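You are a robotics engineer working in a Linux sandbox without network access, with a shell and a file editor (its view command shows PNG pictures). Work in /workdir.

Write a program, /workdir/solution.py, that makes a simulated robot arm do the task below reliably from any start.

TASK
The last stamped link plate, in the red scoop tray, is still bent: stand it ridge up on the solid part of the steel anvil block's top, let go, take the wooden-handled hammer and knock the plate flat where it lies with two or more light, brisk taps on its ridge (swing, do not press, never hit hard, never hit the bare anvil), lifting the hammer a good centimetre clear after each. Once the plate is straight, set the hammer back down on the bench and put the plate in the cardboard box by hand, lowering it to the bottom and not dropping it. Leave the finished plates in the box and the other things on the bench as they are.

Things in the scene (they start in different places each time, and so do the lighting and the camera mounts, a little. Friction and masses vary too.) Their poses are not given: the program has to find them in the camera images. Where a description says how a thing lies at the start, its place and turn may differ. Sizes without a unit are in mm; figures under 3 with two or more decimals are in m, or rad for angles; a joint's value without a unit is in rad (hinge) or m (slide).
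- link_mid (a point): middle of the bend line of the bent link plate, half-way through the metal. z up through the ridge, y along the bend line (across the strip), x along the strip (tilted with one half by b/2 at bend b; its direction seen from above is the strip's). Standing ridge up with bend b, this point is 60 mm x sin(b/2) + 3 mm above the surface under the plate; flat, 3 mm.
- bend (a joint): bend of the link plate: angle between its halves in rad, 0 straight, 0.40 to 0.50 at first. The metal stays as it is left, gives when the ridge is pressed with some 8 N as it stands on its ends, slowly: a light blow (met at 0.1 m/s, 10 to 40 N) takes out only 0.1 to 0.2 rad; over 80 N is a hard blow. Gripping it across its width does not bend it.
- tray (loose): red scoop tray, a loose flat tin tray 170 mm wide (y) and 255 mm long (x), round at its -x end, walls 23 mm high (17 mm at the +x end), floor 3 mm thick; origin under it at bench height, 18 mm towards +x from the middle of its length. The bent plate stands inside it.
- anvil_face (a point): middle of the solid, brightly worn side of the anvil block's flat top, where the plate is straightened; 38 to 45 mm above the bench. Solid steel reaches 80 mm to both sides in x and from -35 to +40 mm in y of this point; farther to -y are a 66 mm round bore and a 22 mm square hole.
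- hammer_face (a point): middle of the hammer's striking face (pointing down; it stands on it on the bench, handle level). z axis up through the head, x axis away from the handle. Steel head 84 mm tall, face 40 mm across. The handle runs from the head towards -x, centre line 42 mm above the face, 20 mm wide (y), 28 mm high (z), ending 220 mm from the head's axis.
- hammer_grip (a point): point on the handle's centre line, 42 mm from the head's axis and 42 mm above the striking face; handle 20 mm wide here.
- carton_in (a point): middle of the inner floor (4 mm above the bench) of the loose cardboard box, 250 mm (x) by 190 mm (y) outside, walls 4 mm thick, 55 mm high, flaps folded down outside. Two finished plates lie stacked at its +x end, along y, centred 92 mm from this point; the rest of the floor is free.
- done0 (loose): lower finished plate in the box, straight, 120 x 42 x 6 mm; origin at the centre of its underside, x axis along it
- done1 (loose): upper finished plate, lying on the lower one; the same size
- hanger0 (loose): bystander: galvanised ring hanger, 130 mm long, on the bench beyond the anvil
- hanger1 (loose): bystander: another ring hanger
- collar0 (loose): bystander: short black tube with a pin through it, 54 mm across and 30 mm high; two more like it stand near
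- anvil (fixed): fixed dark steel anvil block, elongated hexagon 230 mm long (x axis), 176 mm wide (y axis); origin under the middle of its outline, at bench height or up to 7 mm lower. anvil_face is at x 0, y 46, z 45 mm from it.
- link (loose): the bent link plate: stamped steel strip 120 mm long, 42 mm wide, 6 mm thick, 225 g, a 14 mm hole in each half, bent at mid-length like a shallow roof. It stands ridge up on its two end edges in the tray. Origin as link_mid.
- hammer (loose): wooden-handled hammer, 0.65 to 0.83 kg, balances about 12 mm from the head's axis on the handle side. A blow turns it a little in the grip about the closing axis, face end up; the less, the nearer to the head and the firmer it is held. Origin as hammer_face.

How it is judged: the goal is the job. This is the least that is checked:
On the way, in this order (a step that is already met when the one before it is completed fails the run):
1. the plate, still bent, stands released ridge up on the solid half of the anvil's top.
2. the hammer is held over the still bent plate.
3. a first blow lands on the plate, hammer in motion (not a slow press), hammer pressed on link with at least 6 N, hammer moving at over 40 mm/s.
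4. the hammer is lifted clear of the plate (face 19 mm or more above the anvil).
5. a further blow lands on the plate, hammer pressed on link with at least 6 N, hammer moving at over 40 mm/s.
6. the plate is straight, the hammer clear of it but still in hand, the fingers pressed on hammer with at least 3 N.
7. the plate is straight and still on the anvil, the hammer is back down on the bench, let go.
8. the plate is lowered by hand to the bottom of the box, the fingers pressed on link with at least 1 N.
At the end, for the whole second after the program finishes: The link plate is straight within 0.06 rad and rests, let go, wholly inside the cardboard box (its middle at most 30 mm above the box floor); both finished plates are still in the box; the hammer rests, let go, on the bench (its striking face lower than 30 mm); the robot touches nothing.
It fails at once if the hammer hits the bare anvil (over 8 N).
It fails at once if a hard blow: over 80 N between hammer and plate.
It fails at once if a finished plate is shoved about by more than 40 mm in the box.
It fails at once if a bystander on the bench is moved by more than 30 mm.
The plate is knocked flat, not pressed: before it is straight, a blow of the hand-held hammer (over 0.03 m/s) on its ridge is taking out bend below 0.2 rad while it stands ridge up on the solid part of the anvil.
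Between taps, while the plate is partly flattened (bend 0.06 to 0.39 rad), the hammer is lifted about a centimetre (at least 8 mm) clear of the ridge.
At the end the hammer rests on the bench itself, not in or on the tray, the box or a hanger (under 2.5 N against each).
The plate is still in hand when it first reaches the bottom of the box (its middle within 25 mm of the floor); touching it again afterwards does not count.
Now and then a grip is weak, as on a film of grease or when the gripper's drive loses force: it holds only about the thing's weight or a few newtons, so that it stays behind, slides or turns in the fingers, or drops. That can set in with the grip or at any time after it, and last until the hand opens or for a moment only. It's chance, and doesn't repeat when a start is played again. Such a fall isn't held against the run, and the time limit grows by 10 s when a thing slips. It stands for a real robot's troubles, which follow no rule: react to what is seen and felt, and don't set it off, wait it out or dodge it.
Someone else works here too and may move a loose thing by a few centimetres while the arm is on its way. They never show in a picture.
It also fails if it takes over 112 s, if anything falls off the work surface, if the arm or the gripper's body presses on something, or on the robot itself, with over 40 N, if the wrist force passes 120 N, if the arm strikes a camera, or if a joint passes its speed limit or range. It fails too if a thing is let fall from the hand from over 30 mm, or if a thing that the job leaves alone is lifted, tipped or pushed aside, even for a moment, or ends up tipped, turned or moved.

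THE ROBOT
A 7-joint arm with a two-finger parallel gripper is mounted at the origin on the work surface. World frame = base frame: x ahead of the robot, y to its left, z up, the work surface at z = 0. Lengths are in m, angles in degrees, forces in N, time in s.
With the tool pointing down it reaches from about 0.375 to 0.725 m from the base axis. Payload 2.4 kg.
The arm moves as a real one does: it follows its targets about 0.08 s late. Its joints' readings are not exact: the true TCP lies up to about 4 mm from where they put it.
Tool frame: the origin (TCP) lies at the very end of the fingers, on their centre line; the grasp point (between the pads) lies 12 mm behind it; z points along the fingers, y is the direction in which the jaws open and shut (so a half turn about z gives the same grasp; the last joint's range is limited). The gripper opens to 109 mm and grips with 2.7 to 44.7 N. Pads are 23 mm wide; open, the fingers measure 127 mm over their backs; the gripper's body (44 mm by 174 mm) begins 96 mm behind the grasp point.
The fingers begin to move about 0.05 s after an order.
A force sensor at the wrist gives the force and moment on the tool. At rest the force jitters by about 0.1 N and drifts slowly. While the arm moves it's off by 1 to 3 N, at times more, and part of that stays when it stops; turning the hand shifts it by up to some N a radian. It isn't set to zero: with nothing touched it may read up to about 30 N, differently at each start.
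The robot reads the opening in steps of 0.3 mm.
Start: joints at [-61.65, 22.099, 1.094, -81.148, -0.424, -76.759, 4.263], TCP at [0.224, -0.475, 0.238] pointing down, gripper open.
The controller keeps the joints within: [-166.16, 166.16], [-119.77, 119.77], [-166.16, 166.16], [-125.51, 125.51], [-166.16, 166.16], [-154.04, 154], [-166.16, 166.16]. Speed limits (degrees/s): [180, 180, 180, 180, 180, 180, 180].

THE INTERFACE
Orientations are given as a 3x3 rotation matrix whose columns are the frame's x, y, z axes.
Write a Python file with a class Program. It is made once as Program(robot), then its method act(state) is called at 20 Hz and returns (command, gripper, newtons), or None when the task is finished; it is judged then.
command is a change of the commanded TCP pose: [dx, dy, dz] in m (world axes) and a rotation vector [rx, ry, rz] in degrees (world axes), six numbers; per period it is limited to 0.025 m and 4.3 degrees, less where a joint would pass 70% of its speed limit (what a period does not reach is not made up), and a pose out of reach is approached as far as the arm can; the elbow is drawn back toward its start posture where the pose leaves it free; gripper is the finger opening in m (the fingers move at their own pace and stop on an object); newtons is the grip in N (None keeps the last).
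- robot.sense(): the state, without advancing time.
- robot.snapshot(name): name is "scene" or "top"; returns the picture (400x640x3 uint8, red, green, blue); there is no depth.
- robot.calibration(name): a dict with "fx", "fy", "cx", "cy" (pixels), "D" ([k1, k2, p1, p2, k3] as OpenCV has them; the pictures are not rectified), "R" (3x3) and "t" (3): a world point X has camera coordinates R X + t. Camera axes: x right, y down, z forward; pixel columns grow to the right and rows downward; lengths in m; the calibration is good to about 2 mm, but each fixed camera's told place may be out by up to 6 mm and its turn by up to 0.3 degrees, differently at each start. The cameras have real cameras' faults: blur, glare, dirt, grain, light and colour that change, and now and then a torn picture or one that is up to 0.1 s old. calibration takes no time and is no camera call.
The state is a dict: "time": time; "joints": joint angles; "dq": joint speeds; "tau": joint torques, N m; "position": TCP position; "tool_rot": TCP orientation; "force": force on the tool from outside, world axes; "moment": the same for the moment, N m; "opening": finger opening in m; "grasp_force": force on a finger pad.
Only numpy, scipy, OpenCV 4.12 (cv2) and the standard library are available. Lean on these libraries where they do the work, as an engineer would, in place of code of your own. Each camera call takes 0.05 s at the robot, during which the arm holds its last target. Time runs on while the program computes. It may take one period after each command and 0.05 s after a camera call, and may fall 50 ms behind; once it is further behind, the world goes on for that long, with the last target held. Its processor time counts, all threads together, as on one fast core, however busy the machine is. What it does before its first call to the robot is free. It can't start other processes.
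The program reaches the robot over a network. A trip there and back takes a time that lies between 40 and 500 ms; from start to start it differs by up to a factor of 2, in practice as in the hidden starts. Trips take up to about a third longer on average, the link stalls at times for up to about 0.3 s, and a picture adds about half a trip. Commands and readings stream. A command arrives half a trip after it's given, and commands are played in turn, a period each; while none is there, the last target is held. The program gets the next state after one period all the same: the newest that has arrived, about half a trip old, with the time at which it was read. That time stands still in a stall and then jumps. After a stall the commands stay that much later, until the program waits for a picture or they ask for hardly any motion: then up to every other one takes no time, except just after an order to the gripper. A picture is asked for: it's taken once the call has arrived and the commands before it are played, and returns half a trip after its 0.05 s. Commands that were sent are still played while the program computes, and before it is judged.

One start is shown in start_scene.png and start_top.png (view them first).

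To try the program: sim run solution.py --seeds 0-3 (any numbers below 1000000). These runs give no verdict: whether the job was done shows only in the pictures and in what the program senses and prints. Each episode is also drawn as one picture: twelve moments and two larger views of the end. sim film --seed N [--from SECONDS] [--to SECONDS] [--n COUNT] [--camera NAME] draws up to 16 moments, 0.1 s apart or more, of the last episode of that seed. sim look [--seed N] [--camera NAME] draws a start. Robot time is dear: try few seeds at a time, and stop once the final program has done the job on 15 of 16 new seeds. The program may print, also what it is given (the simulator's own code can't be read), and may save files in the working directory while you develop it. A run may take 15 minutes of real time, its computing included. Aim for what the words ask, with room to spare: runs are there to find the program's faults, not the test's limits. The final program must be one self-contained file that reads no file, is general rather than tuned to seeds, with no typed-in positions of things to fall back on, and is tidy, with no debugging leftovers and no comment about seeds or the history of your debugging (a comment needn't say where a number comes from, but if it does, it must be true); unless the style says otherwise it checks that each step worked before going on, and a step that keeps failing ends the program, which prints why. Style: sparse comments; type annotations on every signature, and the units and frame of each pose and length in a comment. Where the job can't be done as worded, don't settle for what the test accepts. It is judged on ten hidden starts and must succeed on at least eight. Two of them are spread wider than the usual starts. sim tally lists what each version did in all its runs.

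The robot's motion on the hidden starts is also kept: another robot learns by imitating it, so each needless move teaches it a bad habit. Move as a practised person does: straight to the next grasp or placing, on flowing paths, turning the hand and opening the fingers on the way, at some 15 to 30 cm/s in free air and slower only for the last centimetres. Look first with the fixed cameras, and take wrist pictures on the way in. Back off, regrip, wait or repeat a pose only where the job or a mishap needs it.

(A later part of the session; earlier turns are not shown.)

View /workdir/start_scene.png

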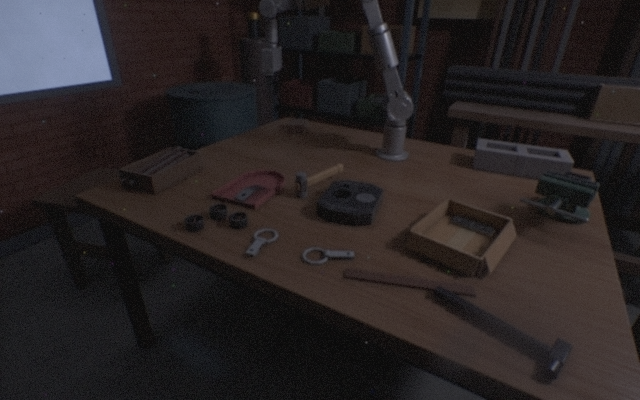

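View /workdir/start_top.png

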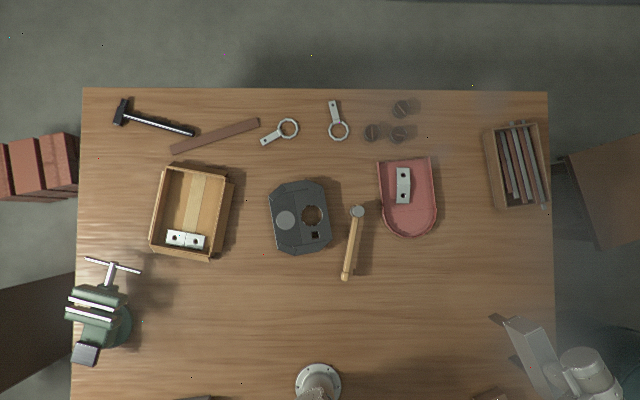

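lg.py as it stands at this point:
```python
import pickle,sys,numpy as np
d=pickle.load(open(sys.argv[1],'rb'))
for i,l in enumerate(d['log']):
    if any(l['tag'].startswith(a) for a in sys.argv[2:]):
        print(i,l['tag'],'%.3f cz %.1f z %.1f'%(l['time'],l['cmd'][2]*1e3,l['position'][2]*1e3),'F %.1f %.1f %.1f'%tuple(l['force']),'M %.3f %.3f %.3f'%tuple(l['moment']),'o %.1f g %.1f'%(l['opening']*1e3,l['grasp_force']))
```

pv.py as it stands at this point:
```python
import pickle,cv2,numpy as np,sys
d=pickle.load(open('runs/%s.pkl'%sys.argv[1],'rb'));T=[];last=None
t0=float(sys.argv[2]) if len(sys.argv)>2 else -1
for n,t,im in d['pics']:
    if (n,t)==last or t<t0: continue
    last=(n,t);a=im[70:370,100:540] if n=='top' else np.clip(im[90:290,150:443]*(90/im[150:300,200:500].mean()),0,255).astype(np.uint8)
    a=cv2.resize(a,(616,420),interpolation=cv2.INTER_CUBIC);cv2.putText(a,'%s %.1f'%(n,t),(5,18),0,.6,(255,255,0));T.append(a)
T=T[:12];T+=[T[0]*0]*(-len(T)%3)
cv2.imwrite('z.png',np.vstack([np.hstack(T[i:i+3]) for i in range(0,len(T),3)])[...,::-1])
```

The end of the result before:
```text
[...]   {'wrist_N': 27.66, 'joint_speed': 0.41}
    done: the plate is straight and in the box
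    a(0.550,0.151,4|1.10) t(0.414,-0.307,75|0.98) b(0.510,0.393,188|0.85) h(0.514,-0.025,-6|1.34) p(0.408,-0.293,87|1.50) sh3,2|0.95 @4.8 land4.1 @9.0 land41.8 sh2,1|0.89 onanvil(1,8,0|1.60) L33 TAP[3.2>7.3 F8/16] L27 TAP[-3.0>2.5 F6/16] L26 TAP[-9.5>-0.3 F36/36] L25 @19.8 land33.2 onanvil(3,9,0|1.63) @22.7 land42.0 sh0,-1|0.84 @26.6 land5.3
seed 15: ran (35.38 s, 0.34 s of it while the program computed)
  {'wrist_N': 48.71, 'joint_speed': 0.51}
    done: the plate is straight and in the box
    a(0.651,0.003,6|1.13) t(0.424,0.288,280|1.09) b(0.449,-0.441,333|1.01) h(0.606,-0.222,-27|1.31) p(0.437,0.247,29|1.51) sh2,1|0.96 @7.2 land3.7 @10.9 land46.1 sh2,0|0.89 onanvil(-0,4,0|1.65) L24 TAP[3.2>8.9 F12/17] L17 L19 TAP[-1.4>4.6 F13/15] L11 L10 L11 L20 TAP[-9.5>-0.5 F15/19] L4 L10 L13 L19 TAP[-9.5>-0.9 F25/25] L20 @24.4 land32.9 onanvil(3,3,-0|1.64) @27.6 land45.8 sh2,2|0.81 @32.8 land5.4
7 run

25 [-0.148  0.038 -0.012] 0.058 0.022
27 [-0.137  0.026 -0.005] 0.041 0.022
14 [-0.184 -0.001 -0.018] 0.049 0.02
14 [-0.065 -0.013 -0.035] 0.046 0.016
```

```bash
cd /workdir; cat > lg.py <<'E'
import pickle,sys,numpy as np
d=pickle.load(open('runs/%s.pkl'%sys.argv[1],'rb'));t0,t1=map(float,sys.argv[2:4]);k=int(sys.argv[4]) if len(sys.argv)>4 else 1
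for l in d['log'][::k]:
    if t0<=l['time']<=t1: print('%.2f cz %.1f z %.1f'%(l['time'],l['cmd'][2]*1e3,l['position'][2]*1e3),'dxy %.1f %.1f'%tuple((l['position']-l['cmd'])[:2]*1e3),'F %.1f %.1f %.1f'%tuple(l['force']),'M %.3f %.3f %.3f'%tuple(l['moment']),'o %.1f g %.1f'%(l['opening']*1e3,l['grasp_force']),'tilt %.2f %.2f'%tuple(np.degrees(l['tool_rot'][:2,2])))
E
python3 lg.py 10 12.9 17; python3 - <<'E'
import pickle,numpy as np
L=pickle.load(open('runs/15.pkl','rb'))['log'];F=np.array([l['force'] for l in L]);F=np.linalg.norm(F-F[0],axis=1)
print([(round(l['time'],2),round(f)) for l,f in zip(L,F) if f>18])
E
python3 pv.py 10 10
```

View /workdir/z.png

```text
12.96 cz 94.0 z 101.3 dxy -0.9 -0.1 F 4.8 22.5 13.7 M -0.794 0.433 -0.451 o 50.0 g 0.0 tilt 0.04 -0.22
12.96 cz 88.0 z 101.3 dxy -0.9 -0.1 F 4.8 22.5 13.7 M -0.794 0.433 -0.451 o 50.0 g 0.0 tilt 0.04 -0.22
13.12 cz 80.5 z 101.2 dxy -1.1 -0.2 F 4.6 22.4 13.6 M -0.789 0.442 -0.457 o 50.0 g 0.0 tilt 0.03 -0.23
13.16 cz 73.0 z 101.2 dxy -1.1 -0.2 F 4.6 22.4 13.6 M -0.786 0.432 -0.468 o 50.0 g 0.0 tilt 0.03 -0.23
13.22 cz 65.5 z 101.1 dxy -1.1 -0.3 F 4.5 22.4 13.9 M -0.791 0.446 -0.459 o 50.0 g 0.0 tilt 0.02 -0.23
13.27 cz 58.0 z 100.2 dxy -1.0 -0.4 F 5.0 22.6 13.8 M -0.777 0.437 -0.464 o 50.0 g 0.0 tilt 0.04 -0.25
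13.32 cz 50.6 z 97.6 dxy -0.9 -0.5 F 4.9 21.9 14.8 M -0.788 0.434 -0.458 o 50.0 g 0.0 tilt 0.05 -0.26
13.36 cz 44.6 z 93.9 dxy -0.9 -0.5 F 4.4 22.6 14.6 M -0.790 0.437 -0.451 o 50.0 g 0.0 tilt 0.05 -0.26
13.41 cz 39.9 z 87.6 dxy -1.0 -0.4 F 4.4 22.2 14.7 M -0.787 0.440 -0.456 o 50.0 g 0.0 tilt 0.02 -0.25
13.45 cz 36.5 z 81.6 dxy -1.1 -0.2 F 4.9 21.7 14.0 M -0.791 0.432 -0.450 o 50.0 g 0.0 tilt -0.01 -0.23
13.51 cz 34.4 z 72.7 dxy -1.3 -0.1 F 4.3 22.4 14.0 M -0.791 0.448 -0.461 o 50.0 g 0.0 tilt -0.06 -0.21
13.57 cz 33.4 z 63.9 dxy -1.4 -0.1 F 5.1 21.9 13.3 M -0.794 0.443 -0.450 o 50.0 g 0.0 tilt -0.07 -0.21
13.61 cz 33.0 z 57.6 dxy -1.4 -0.1 F 4.7 21.6 13.5 M -0.788 0.435 -0.463 o 50.0 g 0.0 tilt -0.08 -0.20
13.64 cz 33.0 z 52.8 dxy -1.5 -0.1 F 4.7 21.8 13.6 M -0.788 0.431 -0.456 o 50.0 g 0.0 tilt -0.09 -0.20
13.71 cz 33.0 z 44.6 dxy -1.6 0.0 F 4.3 22.3 13.2 M -0.787 0.441 -0.458 o 50.0 g 0.0 tilt -0.12 -0.19
13.77 cz 33.0 z 39.3 dxy -1.7 0.0 F 4.4 22.3 12.7 M -0.790 0.430 -0.453 o 50.0 g 0.0 tilt -0.13 -0.18
13.81 cz 33.0 z 36.6 dxy -1.7 -0.0 F 4.3 22.0 13.0 M -0.793 0.443 -0.456 o 50.0 g 0.0 tilt -0.13 -0.18
13.86 cz 33.0 z 34.6 dxy -1.7 -0.1 F 4.6 22.2 12.7 M -0.791 0.442 -0.455 o 50.0 g 0.0 tilt -0.12 -0.19
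13.91 cz 33.0 z 33.6 dxy -1.6 -0.2 F 4.9 22.4 13.6 M -0.792 0.440 -0.458 o 50.0 g 0.0 tilt -0.10 -0.20
13.94 cz 33.0 z 33.4 dxy -1.5 -0.2 F 4.6 22.4 13.4 M -0.789 0.438 -0.454 o 50.0 g 0.0 tilt -0.09 -0.21
14.37 cz 33.0 z 33.3 dxy -1.8 -0.7 F 4.0 22.4 14.4 M -0.940 0.450 -0.489 o 19.9 g 43.5 tilt -0.09 -0.24
14.41 cz 35.0 z 33.3 dxy -1.8 -0.7 F 4.0 22.4 15.0 M -0.849 0.443 -0.463 o 19.9 g 43.5 tilt -0.09 -0.23
14.46 cz 39.0 z 33.3 dxy -1.8 -0.7 F 4.4 22.1 14.8 M -0.878 0.442 -0.465 o 19.9 g 43.5 tilt -0.09 -0.24
14.50 cz 45.0 z 33.3 dxy -1.8 -0.7 F 4.3 22.1 14.9 M -0.871 0.457 -0.466 o 19.9 g 43.5 tilt -0.09 -0.24
14.57 cz 53.0 z 33.3 dxy -1.8 -0.7 F 4.3 22.3 15.0 M -0.888 0.453 -0.476 o 19.9 g 43.5 tilt -0.09 -0.24
14.60 cz 63.0 z 33.3 dxy -1.8 -0.7 F 4.3 21.8 14.8 M -0.927 0.467 -0.489 o 19.9 g 43.5 tilt -0.09 -0.24
14.67 cz 75.0 z 33.3 dxy -1.8 -0.7 F 4.0 21.3 13.7 M -1.058 0.503 -0.500 o 19.9 g 43.5 tilt -0.09 -0.25
14.72 cz 89.0 z 34.2 dxy -2.6 0.3 F 6.0 22.0 4.5 M -0.821 0.438 -0.455 o 19.9 g 43.5 tilt -0.26 -0.11
14.75 cz 102.6 z 36.2 dxy -5.7 -0.9 F 5.0 22.8 4.9 M -0.756 0.519 -0.455 o 19.9 g 43.5 tilt -0.64 0.05
14.81 cz 114.1 z 42.1 dxy -9.9 -7.2 F 2.9 24.0 2.9 M -0.637 0.786 -0.455 o 19.9 g 43.5 tilt -0.90 0.16
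14.87 cz 122.2 z 51.8 dxy -12.3 -18.2 F 5.2 23.1 5.9 M -0.757 0.531 -0.444 o 19.9 g 43.5 tilt -0.74 0.11
14.91 cz 127.4 z 60.6 dxy -16.1 -30.6 F 4.1 21.1 6.4 M -1.009 0.545 -0.748 o 19.9 g 44.4 tilt -0.69 0.08
14.96 cz 130.6 z 73.0 dxy -19.6 -43.6 F 7.7 22.2 2.2 M -0.803 0.782 -0.472 o 19.9 g 44.0 tilt -0.55 0.08
14.99 cz 132.5 z 81.6 dxy -25.0 -56.4 F 3.8 22.6 5.7 M -0.725 0.768 -0.446 o 19.9 g 44.0 tilt -0.70 0.11
15.05 cz 133.5 z 97.4 dxy -28.9 -68.1 F 5.1 21.7 7.9 M -0.974 0.649 -0.500 o 19.9 g 44.0 tilt -0.67 -0.01
15.12 cz 133.9 z 113.0 dxy -30.8 -76.1 F 5.3 20.2 8.4 M -1.047 0.751 -0.548 o 19.9 g 44.0 tilt -0.59 -0.39
15.15 cz 133.9 z 118.3 dxy -33.1 -84.3 F 5.3 18.7 9.2 M -1.142 0.627 -0.523 o 19.9 g 44.0 tilt -0.54 -0.50
15.21 cz 133.9 z 124.4 dxy -33.1 -83.9 F 3.5 21.3 7.9 M -1.067 0.690 -0.480 o 19.9 g 44.0 tilt -0.53 -0.38
15.27 cz 133.9 z 127.9 dxy -32.0 -79.8 F 2.3 21.4 6.2 M -1.088 0.794 -0.484 o 19.9 g 44.0 tilt -0.56 -0.15
15.31 cz 133.9 z 129.2 dxy -31.7 -79.6 F 4.3 24.2 5.2 M -0.575 0.473 -0.446 o 19.9 g 44.0 tilt -0.49 0.00
15.36 cz 133.9 z 130.4 dxy -31.4 -77.4 F 4.8 22.7 7.3 M -0.834 0.614 -0.488 o 19.9 g 44.0 tilt -0.52 -0.01
15.40 cz 133.9 z 131.3 dxy -32.1 -78.6 F 4.3 24.1 6.7 M -0.512 0.573 -0.302 o 19.9 g 44.0 tilt -0.47 0.07
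15.44 cz 133.9 z 132.3 dxy -33.0 -81.2 F 3.4 23.5 9.4 M -0.755 0.645 -0.446 o 19.9 g 44.0 tilt -0.42 -0.01
15.51 cz 133.9 z 132.9 dxy -31.5 -77.7 F 5.3 22.8 6.1 M -0.778 0.602 -0.450 o 19.9 g 44.0 tilt -0.36 -0.06
15.57 cz 133.9 z 133.0 dxy -31.0 -75.9 F 5.5 22.4 6.8 M -0.792 0.621 -0.450 o 19.9 g 44.0 tilt -0.36 -0.07
15.61 cz 133.9 z 133.0 dxy -31.8 -78.2 F 4.2 21.2 7.5 M -0.785 0.627 -0.449 o 19.9 g 44.0 tilt -0.37 -0.08
15.67 cz 133.9 z 133.0 dxy -31.1 -76.2 F 3.6 22.0 7.8 M -0.782 0.608 -0.449 o 19.9 g 44.0 tilt -0.37 -0.08
15.71 cz 133.8 z 133.0 dxy -32.0 -78.5 F 3.2 21.3 8.4 M -0.780 0.620 -0.455 o 19.9 g 44.0 tilt -0.37 -0.09
15.75 cz 133.7 z 133.0 dxy -32.7 -80.4 F 4.1 21.2 7.6 M -0.767 0.624 -0.447 o 19.9 g 44.0 tilt -0.38 -0.09
15.81 cz 133.6 z 133.0 dxy -31.5 -76.7 F 5.1 21.4 5.8 M -0.772 0.612 -0.441 o 19.9 g 44.0 tilt -0.38 -0.10
15.86 cz 133.3 z 133.0 dxy -30.5 -73.9 F 6.4 22.5 6.4 M -0.767 0.616 -0.443 o 19.9 g 44.0 tilt -0.39 -0.10
15.91 cz 133.0 z 133.0 dxy -29.2 -69.9 F 5.1 21.6 7.0 M -0.774 0.624 -0.448 o 19.9 g 44.0 tilt -0.39 -0.11
15.96 cz 132.7 z 132.9 dxy -27.3 -64.5 F 4.7 22.5 7.2 M -0.785 0.618 -0.454 o 19.9 g 44.0 tilt -0.40 -0.12
16.01 cz 132.2 z 132.9 dxy -25.1 -57.9 F 5.2 21.7 8.4 M -0.768 0.609 -0.448 o 19.9 g 44.0 tilt -0.40 -0.12
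16.03 cz 131.7 z 132.8 dxy -24.6 -56.7 F 6.3 21.8 7.5 M -0.759 0.592 -0.440 o 19.9 g 44.0 tilt -0.39 -0.12
16.11 cz 131.2 z 132.6 dxy -19.9 -41.2 F 5.9 21.7 6.6 M -0.632 0.568 -0.454 o 19.9 g 44.0 tilt -0.38 -0.07
16.16 cz 130.5 z 132.2 dxy -17.3 -32.8 F 6.7 22.8 6.9 M -0.598 0.564 -0.441 o 19.9 g 44.0 tilt -0.39 -0.02
16.21 cz 129.8 z 131.9 dxy -14.7 -25.1 F 6.4 22.7 7.1 M -0.665 0.581 -0.411 o 19.9 g 44.0 tilt -0.40 -0.06
16.23 cz 129.1 z 131.8 dxy -13.4 -21.3 F 5.5 22.6 8.4 M -0.670 0.613 -0.445 o 19.9 g 44.0 tilt -0.40 -0.07
16.32 cz 128.9 z 131.3 dxy -8.7 -10.5 F 4.8 23.2 6.9 M -0.655 0.581 -0.426 o 19.9 g 44.0 tilt -0.32 -0.12
16.37 cz 128.9 z 131.1 dxy -6.3 -5.9 F 4.8 22.9 7.3 M -0.666 0.568 -0.434 o 19.9 g 44.0 tilt -0.26 -0.14
16.38 cz 128.9 z 131.0 dxy -6.0 -5.2 F 4.7 23.2 7.1 M -0.669 0.571 -0.440 o 19.9 g 44.0 tilt -0.25 -0.15
16.47 cz 128.9 z 130.1 dxy -3.3 -0.4 F 4.9 22.9 6.9 M -0.667 0.587 -0.449 o 19.9 g 44.0 tilt -0.19 -0.17
16.49 cz 128.9 z 129.8 dxy -2.8 0.3 F 5.3 23.0 6.9 M -0.681 0.558 -0.448 o 19.9 g 44.0 tilt -0.18 -0.18
16.57 cz 128.9 z 129.0 dxy -2.7 0.7 F 4.4 22.5 6.7 M -0.767 0.648 -0.450 o 19.9 g 44.0 tilt -0.24 -0.21
16.61 cz 128.9 z 128.8 dxy -2.5 0.6 F 4.3 22.6 6.9 M -0.771 0.644 -0.448 o 19.9 g 44.0 tilt -0.24 -0.21
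16.66 cz 128.9 z 128.8 dxy -2.2 0.4 F 4.6 22.4 7.0 M -0.756 0.625 -0.450 o 19.9 g 44.0 tilt -0.19 -0.22
16.72 cz 126.5 z 128.9 dxy -1.8 -0.1 F 4.4 22.5 7.1 M -0.781 0.619 -0.462 o 19.9 g 44.0 tilt -0.15 -0.24
16.76 cz 121.7 z 129.0 dxy -1.6 -0.5 F 4.7 22.4 7.1 M -0.782 0.613 -0.460 o 19.9 g 44.0 tilt -0.12 -0.26
16.81 cz 117.0 z 129.1 dxy -1.5 -0.8 F 4.6 22.5 7.0 M -0.796 0.618 -0.463 o 19.9 g 44.0 tilt -0.10 -0.27
16.87 cz 112.2 z 129.1 dxy -1.4 -1.0 F 4.5 22.4 7.0 M -0.776 0.625 -0.455 o 19.9 g 44.0 tilt -0.10 -0.25
16.91 cz 107.5 z 129.1 dxy -1.3 -1.1 F 4.6 22.2 7.1 M -0.778 0.628 -0.462 o 19.9 g 44.0 tilt -0.09 -0.25
16.97 cz 102.7 z 128.9 dxy -1.0 -1.2 F 3.8 21.7 7.3 M -0.795 0.737 -0.453 o 19.9 g 44.0 tilt -0.06 -0.23
17.00 cz 98.0 z 128.2 dxy -0.1 -1.0 F 4.0 22.2 7.8 M -0.791 0.738 -0.460 o 19.9 g 44.0 tilt 0.05 -0.20
[(7.35, 23), (7.4, 28), (7.45, 33), (7.5, 37), (7.53, 41), (7.59, 46), (7.65, 51), (7.7, 48), (7.72, 20), (11.2, 21), (11.21, 22), (11.3, 26), (11.33, 28), (11.4, 30), (11.44, 30), (21.39, 20), (21.43, 19), (24.59, 20), (24.64, 21), (32.93, 18), (32.98, 22), (33.03, 23)]
```

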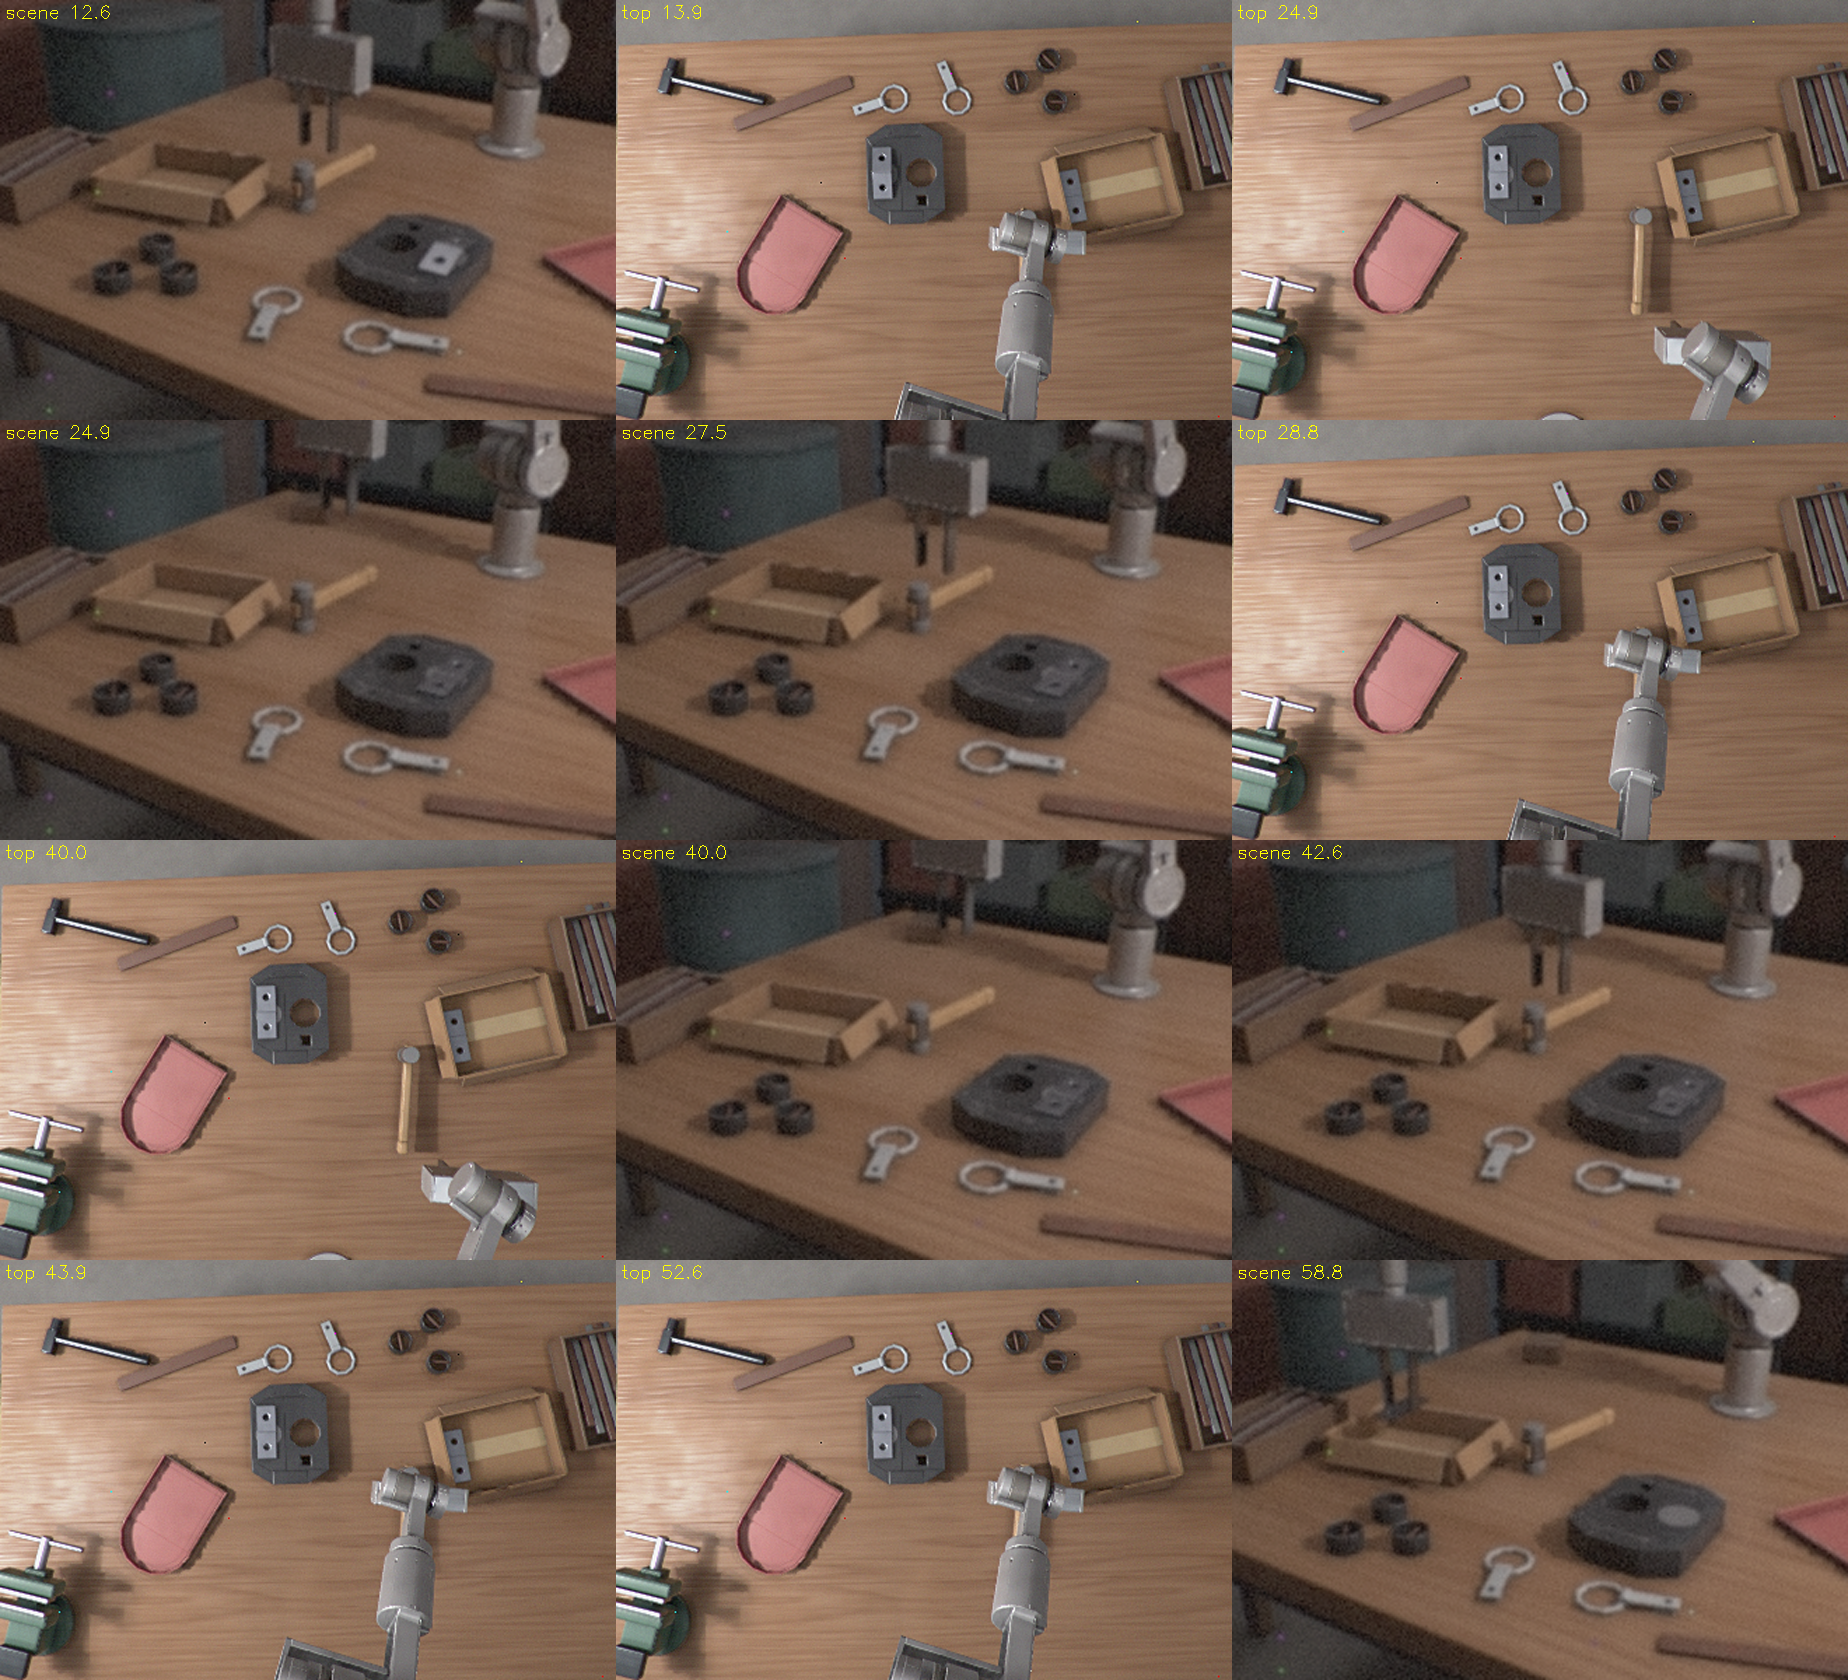

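```bash
cd /workdir; python3 lg.py 10 22.7 23.9; echo; python3 lg.py 10 28.6 30.1; echo; python3 lg.py 10 31.7 35.3 | awk '$5<100'; echo;  python3 lg.py 10 43.8 45;echo; python3 lg.py 15 6.6 7.9
```

```text
22.72 cz 41.5 z 50.8 dxy -1.3 0.0 F 4.7 22.4 6.8 M -0.770 0.638 -0.455 o 19.9 g 44.0 tilt -0.07 -0.19
22.77 cz 40.0 z 49.3 dxy -1.3 0.1 F 5.1 22.3 6.8 M -0.775 0.646 -0.454 o 19.9 g 44.0 tilt -0.07 -0.19
22.82 cz 38.5 z 47.8 dxy -1.3 0.1 F 4.7 22.7 6.9 M -0.771 0.634 -0.461 o 19.9 g 44.0 tilt -0.07 -0.19
22.87 cz 37.0 z 46.3 dxy -1.3 0.1 F 4.2 22.2 7.0 M -0.771 0.648 -0.460 o 19.9 g 44.0 tilt -0.07 -0.19
22.92 cz 35.5 z 44.8 dxy -1.3 0.0 F 4.5 22.2 6.8 M -0.782 0.649 -0.454 o 19.9 g 44.0 tilt -0.07 -0.19
22.97 cz 34.0 z 43.3 dxy -1.3 0.0 F 4.8 22.1 7.2 M -0.778 0.637 -0.457 o 19.9 g 44.0 tilt -0.07 -0.20
23.01 cz 32.5 z 42.0 dxy -1.3 0.0 F 4.7 22.5 7.2 M -0.775 0.645 -0.452 o 19.9 g 44.0 tilt -0.07 -0.20
23.06 cz 31.0 z 40.5 dxy -1.3 -0.0 F 4.9 22.3 7.3 M -0.770 0.640 -0.459 o 19.9 g 44.0 tilt -0.07 -0.20
23.12 cz 29.5 z 38.8 dxy -1.3 -0.0 F 4.7 21.8 7.1 M -0.771 0.645 -0.458 o 19.9 g 44.0 tilt -0.07 -0.20
23.16 cz 28.0 z 37.6 dxy -1.4 -0.0 F 3.3 22.3 9.9 M -0.745 0.628 -0.461 o 19.9 g 44.0 tilt -0.08 -0.20
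23.21 cz 37.1 z 37.1 dxy -1.1 -0.4 F 1.6 23.6 19.3 M -0.511 0.635 -0.424 o 19.9 g 44.0 tilt -0.03 -0.24
23.25 cz 37.1 z 36.7 dxy -0.2 -0.9 F 1.3 23.2 25.0 M -0.411 0.537 -0.395 o 19.9 g 44.0 tilt 0.11 -0.31
23.31 cz 37.1 z 36.6 dxy 0.3 -1.3 F -0.9 24.5 36.1 M -0.050 0.916 -0.366 o 19.9 g 44.0 tilt 0.19 -0.35
23.37 cz 37.1 z 36.4 dxy 0.6 -1.5 F -2.8 26.2 43.9 M 0.304 1.186 -0.308 o 19.9 g 44.0 tilt 0.23 -0.42
23.41 cz 37.1 z 36.2 dxy 0.8 -1.8 F -4.3 26.4 49.4 M 0.130 1.555 -0.367 o 19.9 g 44.0 tilt 0.24 -0.52
23.46 cz 37.1 z 36.0 dxy 1.1 -2.2 F -0.6 24.7 37.3 M -0.094 0.933 -0.368 o 19.9 g 44.0 tilt 0.33 -0.53
23.49 cz 39.1 z 36.4 dxy 1.4 -2.1 F 4.7 21.8 15.5 M -0.991 0.584 -0.458 o 19.9 g 44.0 tilt 0.36 -0.54
23.56 cz 43.1 z 36.5 dxy 0.1 -1.6 F 4.7 22.6 13.8 M -0.781 0.436 -0.461 o 23.9 g 0.0 tilt 0.19 -0.36
23.62 cz 49.1 z 36.5 dxy -2.0 -1.3 F 3.9 22.2 13.8 M -0.758 0.512 -0.463 o 31.2 g 0.0 tilt -0.13 -0.24
23.66 cz 57.1 z 36.5 dxy -1.7 -1.3 F 4.7 22.3 13.6 M -0.787 0.434 -0.457 o 36.9 g 0.0 tilt -0.09 -0.25
23.70 cz 67.1 z 36.5 dxy -1.3 -1.2 F 4.9 22.7 13.4 M -0.788 0.428 -0.453 o 42.9 g 0.0 tilt -0.03 -0.26
23.76 cz 79.1 z 36.5 dxy -1.1 -1.0 F 5.7 22.2 13.2 M -0.809 0.367 -0.455 o 48.0 g 0.0 tilt -0.01 -0.26
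23.81 cz 93.1 z 37.6 dxy -2.3 -0.4 F 4.3 22.7 12.2 M -0.781 0.427 -0.456 o 49.4 g 0.0 tilt -0.20 -0.18
23.85 cz 107.1 z 40.3 dxy -3.2 0.1 F 4.5 22.9 12.6 M -0.783 0.433 -0.459 o 49.7 g 0.0 tilt -0.37 -0.10
23.90 cz 120.6 z 45.6 dxy -0.4 1.3 F 5.5 22.8 12.6 M -0.783 0.435 -0.448 o 50.0 g 0.0 tilt -0.40 -0.08

28.63 cz 33.0 z 37.8 dxy -1.0 0.2 F 4.7 22.5 12.8 M -0.777 0.441 -0.472 o 50.0 g 0.0 tilt -0.11 -0.22
28.68 cz 33.0 z 35.3 dxy -1.2 0.1 F 4.7 22.4 12.6 M -0.765 0.447 -0.471 o 50.0 g 0.0 tilt -0.12 -0.22
28.74 cz 33.0 z 33.9 dxy -1.2 0.1 F 4.5 22.2 13.3 M -0.771 0.445 -0.470 o 50.0 g 0.0 tilt -0.11 -0.22
28.79 cz 33.0 z 33.4 dxy -1.2 0.0 F 4.6 22.3 13.2 M -0.785 0.447 -0.483 o 50.0 g 0.0 tilt -0.09 -0.22
28.83 cz 33.0 z 33.3 dxy -1.1 -0.0 F 4.6 22.3 13.6 M -0.776 0.444 -0.480 o 50.0 g 0.0 tilt -0.07 -0.22
29.21 cz 33.0 z 33.3 dxy -1.9 -1.5 F 4.4 22.6 14.9 M -0.657 0.395 -0.401 o 19.9 g 43.5 tilt -0.06 -0.17
29.27 cz 35.0 z 33.3 dxy -1.8 -1.4 F 4.3 22.0 15.0 M -0.929 0.477 -0.469 o 19.9 g 43.5 tilt -0.06 -0.18
29.32 cz 39.0 z 33.3 dxy -1.8 -1.4 F 4.3 22.5 15.2 M -0.799 0.435 -0.474 o 19.9 g 43.5 tilt -0.06 -0.17
29.36 cz 45.0 z 33.3 dxy -1.8 -1.4 F 4.4 22.5 15.2 M -0.791 0.441 -0.476 o 19.9 g 43.5 tilt -0.06 -0.17
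29.43 cz 53.0 z 33.3 dxy -1.8 -1.4 F 4.6 22.4 15.2 M -0.808 0.439 -0.476 o 19.9 g 43.5 tilt -0.06 -0.17
29.48 cz 63.0 z 33.3 dxy -1.8 -1.4 F 4.6 22.3 15.3 M -0.813 0.442 -0.475 o 19.9 g 43.5 tilt -0.06 -0.17
29.52 cz 75.0 z 33.3 dxy -1.8 -1.4 F 4.5 22.3 14.9 M -0.822 0.443 -0.467 o 19.9 g 43.5 tilt -0.06 -0.18
29.57 cz 89.0 z 33.7 dxy -2.4 -1.1 F 7.1 21.5 6.4 M -0.856 0.188 -0.476 o 19.9 g 43.5 tilt -0.15 -0.12
29.62 cz 102.6 z 37.1 dxy -7.5 -2.2 F 3.1 22.5 8.5 M -0.627 0.673 -0.185 o 19.9 g 42.1 tilt -0.81 0.12
29.68 cz 114.1 z 43.4 dxy -10.3 -9.7 F 4.1 21.0 3.2 M -1.101 0.878 -0.526 o 19.9 g 44.0 tilt -0.85 0.10
29.72 cz 122.2 z 50.1 dxy -14.1 -20.3 F 3.9 22.2 4.5 M -0.652 0.630 -0.466 o 19.9 g 44.0 tilt -0.86 0.16
29.77 cz 127.4 z 60.2 dxy -17.9 -32.6 F 3.5 22.9 6.4 M -0.633 0.624 -0.474 o 19.9 g 44.0 tilt -0.83 0.17
29.82 cz 130.6 z 73.2 dxy -21.6 -45.6 F 4.7 22.6 6.5 M -0.754 0.535 -0.471 o 19.9 g 44.0 tilt -0.75 0.14
29.87 cz 132.5 z 83.9 dxy -26.2 -58.7 F 4.3 22.1 6.1 M -0.876 0.701 -0.485 o 19.9 g 44.0 tilt -0.80 0.11
29.92 cz 133.5 z 97.2 dxy -30.1 -70.6 F 3.1 21.5 6.2 M -0.974 0.664 -0.492 o 19.9 g 44.0 tilt -0.78 -0.01
29.97 cz 133.9 z 109.2 dxy -32.9 -80.3 F 3.4 21.0 9.0 M -1.007 0.618 -0.522 o 19.9 g 44.0 tilt -0.71 -0.22
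30.02 cz 133.9 z 118.3 dxy -34.5 -86.5 F 2.6 18.5 10.6 M -1.330 0.739 -0.572 o 19.9 g 44.0 tilt -0.73 -0.54
30.06 cz 133.9 z 123.3 dxy -35.1 -89.5 F 4.3 19.9 9.5 M -1.044 0.665 -0.506 o 19.9 g 44.0 tilt -0.67 -0.45

32.27 cz 114.6 z 92.4 dxy -1.3 0.0 F 4.1 21.8 6.0 M -0.768 0.673 -0.482 o 19.9 g 44.0 tilt -0.10 -0.21
32.33 cz 114.6 z 90.8 dxy -0.9 -0.1 F 1.3 21.6 20.7 M -0.898 0.698 -0.478 o 19.9 g 44.0 tilt -0.02 -0.25
32.38 cz 114.6 z 90.9 dxy 0.5 -0.0 F 3.6 21.7 14.9 M -0.864 0.294 -0.482 o 19.9 g 44.0 tilt 0.20 -0.21
32.41 cz 114.6 z 91.6 dxy 0.3 -0.1 F 8.0 22.8 5.9 M -0.695 0.095 -0.481 o 19.9 g 44.0 tilt 0.13 -0.19
32.47 cz 114.6 z 95.0 dxy -4.3 -1.3 F 3.8 22.0 6.2 M -0.803 0.838 -0.474 o 19.9 g 44.0 tilt -0.67 -0.35
32.49 cz 114.6 z 97.4 dxy -5.6 -1.8 F 1.2 22.0 5.8 M -0.966 1.134 -0.554 o 19.9 g 44.0 tilt -0.87 -0.42
33.23 cz 97.6 z 99.8 dxy 0.1 1.7 F 4.3 23.0 6.2 M -0.718 0.539 -0.462 o 19.9 g 44.0 tilt 0.25 -0.08
33.27 cz 103.3 z 94.1 dxy -1.5 1.6 F 3.2 22.6 6.6 M -0.790 0.816 -0.473 o 19.9 g 44.0 tilt -0.00 -0.15
33.32 cz 108.0 z 90.3 dxy -1.6 1.5 F -1.2 23.9 23.1 M -0.742 0.869 -0.472 o 19.9 g 44.0 tilt -0.03 -0.17
33.36 cz 108.0 z 88.8 dxy 0.5 1.4 F -0.0 23.5 26.0 M -0.830 0.483 -0.481 o 19.9 g 44.0 tilt 0.31 -0.15
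33.42 cz 108.0 z 88.2 dxy 1.9 1.3 F 3.1 23.0 24.1 M -0.789 0.279 -0.479 o 19.9 g 44.0 tilt 0.51 -0.13
33.48 cz 108.0 z 89.0 dxy 1.6 1.3 F 8.4 23.3 7.6 M -0.666 0.004 -0.482 o 19.9 g 44.0 tilt 0.42 -0.11
33.52 cz 108.0 z 91.1 dxy -2.9 0.2 F 5.0 23.2 5.1 M -0.682 0.569 -0.473 o 19.9 g 44.0 tilt -0.35 -0.27
33.56 cz 108.0 z 93.7 dxy -5.5 -0.7 F 1.1 21.7 5.2 M -0.973 1.197 -0.561 o 19.9 g 44.0 tilt -0.76 -0.41
33.62 cz 108.0 z 99.9 dxy -4.2 -0.7 F 4.3 22.3 7.6 M -0.758 0.604 -0.473 o 19.9 g 44.0 tilt -0.57 -0.38
34.32 cz 85.8 z 96.0 dxy 1.3 1.2 F 4.6 22.8 7.2 M -0.718 0.549 -0.482 o 19.9 g 44.0 tilt 0.41 -0.03
34.38 cz 91.5 z 89.5 dxy -1.0 0.6 F 2.5 22.0 7.5 M -0.765 0.876 -0.469 o 19.9 g 44.0 tilt 0.03 -0.12
34.40 cz 97.2 z 88.0 dxy -1.3 0.3 F -4.1 23.1 36.4 M -0.584 1.450 -0.421 o 19.9 g 44.0 tilt -0.03 -0.17
34.47 cz 101.9 z 87.5 dxy 2.8 0.1 F -2.4 23.3 46.4 M -0.707 1.304 -0.475 o 19.9 g 44.0 tilt 0.65 -0.15
34.52 cz 101.9 z 87.4 dxy 5.2 -0.2 F 1.0 23.1 41.0 M -0.608 0.850 -0.489 o 19.9 g 44.0 tilt 1.02 -0.20
34.56 cz 101.9 z 87.5 dxy 5.4 -0.3 F 3.0 22.7 29.4 M -0.708 0.313 -0.483 o 19.9 g 44.0 tilt 1.06 -0.21
34.62 cz 101.9 z 88.1 dxy 4.3 -0.4 F 9.0 22.7 9.9 M -0.861 -0.136 -0.478 o 19.9 g 44.0 tilt 0.84 -0.16
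34.66 cz 101.9 z 88.9 dxy -0.6 -0.8 F 5.2 24.2 4.9 M -0.432 0.647 -0.436 o 19.9 g 44.0 tilt 0.00 -0.13
34.73 cz 101.9 z 93.0 dxy -5.0 -2.5 F 2.5 22.7 5.4 M -0.795 1.018 -0.465 o 19.9 g 44.0 tilt -0.72 -0.38
34.77 cz 101.9 z 97.5 dxy -2.8 -2.3 F 5.1 22.5 8.0 M -0.744 0.541 -0.480 o 19.9 g 44.0 tilt -0.40 -0.32
34.82 cz 101.9 z 99.8 dxy -1.1 -2.0 F 5.2 21.2 7.5 M -0.758 0.511 -0.479 o 19.9 g 44.0 tilt -0.13 -0.25

43.83 cz 33.0 z 33.4 dxy -1.2 -0.1 F 4.5 22.1 13.6 M -0.768 0.455 -0.473 o 50.0 g 0.0 tilt -0.10 -0.22
43.87 cz 33.0 z 33.4 dxy -1.2 -0.1 F 4.7 22.3 13.6 M -0.774 0.453 -0.482 o 50.0 g 0.0 tilt -0.09 -0.22
44.24 cz 33.0 z 33.3 dxy -1.9 -1.3 F 4.5 22.9 15.6 M -0.670 0.402 -0.469 o 19.9 g 43.5 tilt -0.07 -0.16
44.28 cz 35.0 z 33.3 dxy -1.8 -1.3 F 4.0 21.9 15.4 M -0.939 0.505 -0.494 o 19.9 g 43.5 tilt -0.08 -0.18
44.33 cz 39.0 z 33.3 dxy -1.8 -1.3 F 4.4 22.0 15.4 M -0.815 0.456 -0.481 o 19.9 g 43.5 tilt -0.07 -0.17
44.39 cz 45.0 z 33.3 dxy -1.8 -1.3 F 4.3 22.4 15.3 M -0.799 0.449 -0.490 o 19.9 g 43.5 tilt -0.07 -0.17
44.44 cz 53.0 z 33.3 dxy -1.8 -1.3 F 4.3 22.3 15.4 M -0.820 0.448 -0.491 o 19.9 g 43.5 tilt -0.07 -0.17
44.48 cz 63.0 z 33.3 dxy -1.8 -1.3 F 4.4 22.3 15.2 M -0.820 0.455 -0.484 o 19.9 g 43.5 tilt -0.07 -0.17
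44.51 cz 75.0 z 33.3 dxy -1.8 -1.3 F 4.3 22.3 15.2 M -0.811 0.448 -0.487 o 19.9 g 43.5 tilt -0.07 -0.17
44.59 cz 89.0 z 33.9 dxy -2.4 -0.9 F 8.0 22.0 5.5 M -0.824 0.263 -0.495 o 19.9 g 43.5 tilt -0.16 -0.11
44.63 cz 102.6 z 36.1 dxy -6.5 -2.2 F 6.1 22.8 6.1 M -0.773 0.551 -0.489 o 19.9 g 43.5 tilt -0.67 0.07
44.67 cz 114.1 z 40.3 dxy -11.4 -8.9 F 2.8 23.4 5.2 M -0.604 1.029 -0.484 o 19.9 g 43.5 tilt -1.02 0.21
44.73 cz 122.2 z 49.6 dxy -14.0 -20.3 F 5.6 21.2 6.6 M -0.732 0.575 -0.483 o 19.9 g 43.5 tilt -0.87 0.18
44.78 cz 127.4 z 60.1 dxy -17.3 -33.1 F 6.0 21.4 7.0 M -0.876 0.607 -0.522 o 19.9 g 43.5 tilt -0.80 0.13
44.83 cz 130.6 z 72.3 dxy -21.5 -45.9 F 6.3 22.4 6.7 M -0.703 0.630 -0.476 o 19.9 g 43.5 tilt -0.80 0.16
44.89 cz 132.5 z 88.1 dxy -25.5 -58.8 F 5.9 20.9 6.7 M -0.889 0.698 -0.478 o 19.9 g 43.5 tilt -0.79 0.08
44.94 cz 133.5 z 101.4 dxy -28.6 -70.1 F 4.1 20.6 6.7 M -0.970 0.648 -0.482 o 19.9 g 43.5 tilt -0.71 -0.09
44.98 cz 133.9 z 110.9 dxy -31.5 -79.7 F 3.5 20.1 7.4 M -1.029 0.697 -0.565 o 19.9 g 43.5 tilt -0.68 -0.27

6.83 cz -0.1 z 5.4 dxy -3.3 1.5 F -4.3 -2.9 6.4 M 0.245 -0.204 0.066 o 72.1 g 0.0 tilt -0.05 -0.21
6.88 cz -0.8 z 5.4 dxy -3.5 2.0 F -4.5 -2.9 6.5 M 0.245 -0.203 0.068 o 72.1 g 0.0 tilt -0.05 -0.22
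6.92 cz -1.5 z 5.4 dxy -3.2 2.1 F -4.5 -3.0 6.7 M 0.257 -0.204 0.076 o 72.1 g 0.0 tilt -0.02 -0.19
6.98 cz -2.2 z 5.6 dxy -2.4 1.8 F -4.4 -2.8 6.7 M 0.259 -0.205 0.066 o 72.1 g 0.0 tilt 0.05 -0.17
7.02 cz -2.9 z 5.5 dxy -2.1 1.6 F -4.6 -2.8 6.8 M 0.261 -0.208 0.068 o 72.1 g 0.0 tilt 0.07 -0.16
7.07 cz -3.6 z 5.0 dxy -1.7 1.1 F -4.5 -3.1 6.9 M 0.249 -0.206 0.062 o 72.1 g 0.0 tilt 0.09 -0.16
7.14 cz -4.3 z 4.0 dxy -1.3 0.2 F -4.2 -3.0 6.3 M 0.249 -0.205 0.064 o 72.1 g 0.0 tilt 0.07 -0.18
7.20 cz 3.7 z 3.7 dxy -1.2 0.0 F -4.7 -2.5 12.2 M 0.255 -0.163 0.062 o 71.9 g 2.9 tilt 0.05 -0.22
7.25 cz 3.7 z 3.7 dxy -1.3 0.0 F -5.2 -4.8 17.7 M 0.143 0.107 0.054 o 71.9 g 5.5 tilt 0.07 -0.30
7.30 cz 3.7 z 3.6 dxy -1.3 0.0 F -7.5 -4.3 23.5 M 0.130 0.498 0.070 o 71.9 g 8.5 tilt 0.06 -0.29
7.35 cz 3.7 z 3.6 dxy -1.2 0.0 F -8.4 -4.8 28.2 M 0.124 0.832 0.070 o 71.9 g 10.9 tilt 0.06 -0.30
7.40 cz 3.7 z 3.6 dxy -1.2 0.0 F -9.7 -5.4 33.0 M 0.075 1.122 0.067 o 71.9 g 13.2 tilt 0.07 -0.30
7.45 cz 3.7 z 3.6 dxy -1.2 0.0 F -11.0 -5.9 37.7 M 0.033 1.428 0.067 o 71.9 g 15.6 tilt 0.07 -0.31
7.50 cz 3.7 z 3.5 dxy -1.2 0.0 F -12.3 -6.4 42.3 M 0.007 1.732 0.072 o 71.9 g 18.0 tilt 0.08 -0.32
7.53 cz 3.7 z 3.5 dxy -1.2 0.0 F -13.1 -6.4 45.7 M -0.013 1.940 0.065 o 71.9 g 19.5 tilt 0.08 -0.32
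7.59 cz 3.7 z 3.5 dxy -1.2 0.0 F -14.5 -7.3 51.0 M -0.053 2.288 0.065 o 71.9 g 22.3 tilt 0.09 -0.33
7.65 cz 3.7 z 3.5 dxy -1.2 0.0 F -15.8 -7.8 55.0 M -0.106 2.601 0.069 o 71.9 g 24.2 tilt 0.10 -0.33
7.70 cz 3.7 z 3.5 dxy -1.2 0.0 F -15.1 -7.8 52.1 M -0.164 2.436 0.064 o 71.9 g 22.9 tilt 0.10 -0.33
7.72 cz 3.7 z 3.7 dxy -1.2 0.1 F -10.0 -6.7 25.1 M -0.137 1.213 0.069 o 71.9 g 9.3 tilt 0.10 -0.30
7.79 cz 3.7 z 3.8 dxy -1.0 0.0 F -3.9 -3.7 7.2 M 0.131 -0.284 0.064 o 69.6 g 0.4 tilt 0.11 -0.24
7.85 cz 3.7 z 3.9 dxy -1.0 -0.3 F -4.0 -3.8 6.9 M 0.252 -0.214 0.070 o 63.0 g 0.0 tilt 0.08 -0.20
7.88 cz 3.7 z 3.9 dxy -1.0 -0.6 F -4.0 -3.6 6.5 M 0.235 -0.206 0.064 o 58.5 g 0.0 tilt 0.06 -0.22
```

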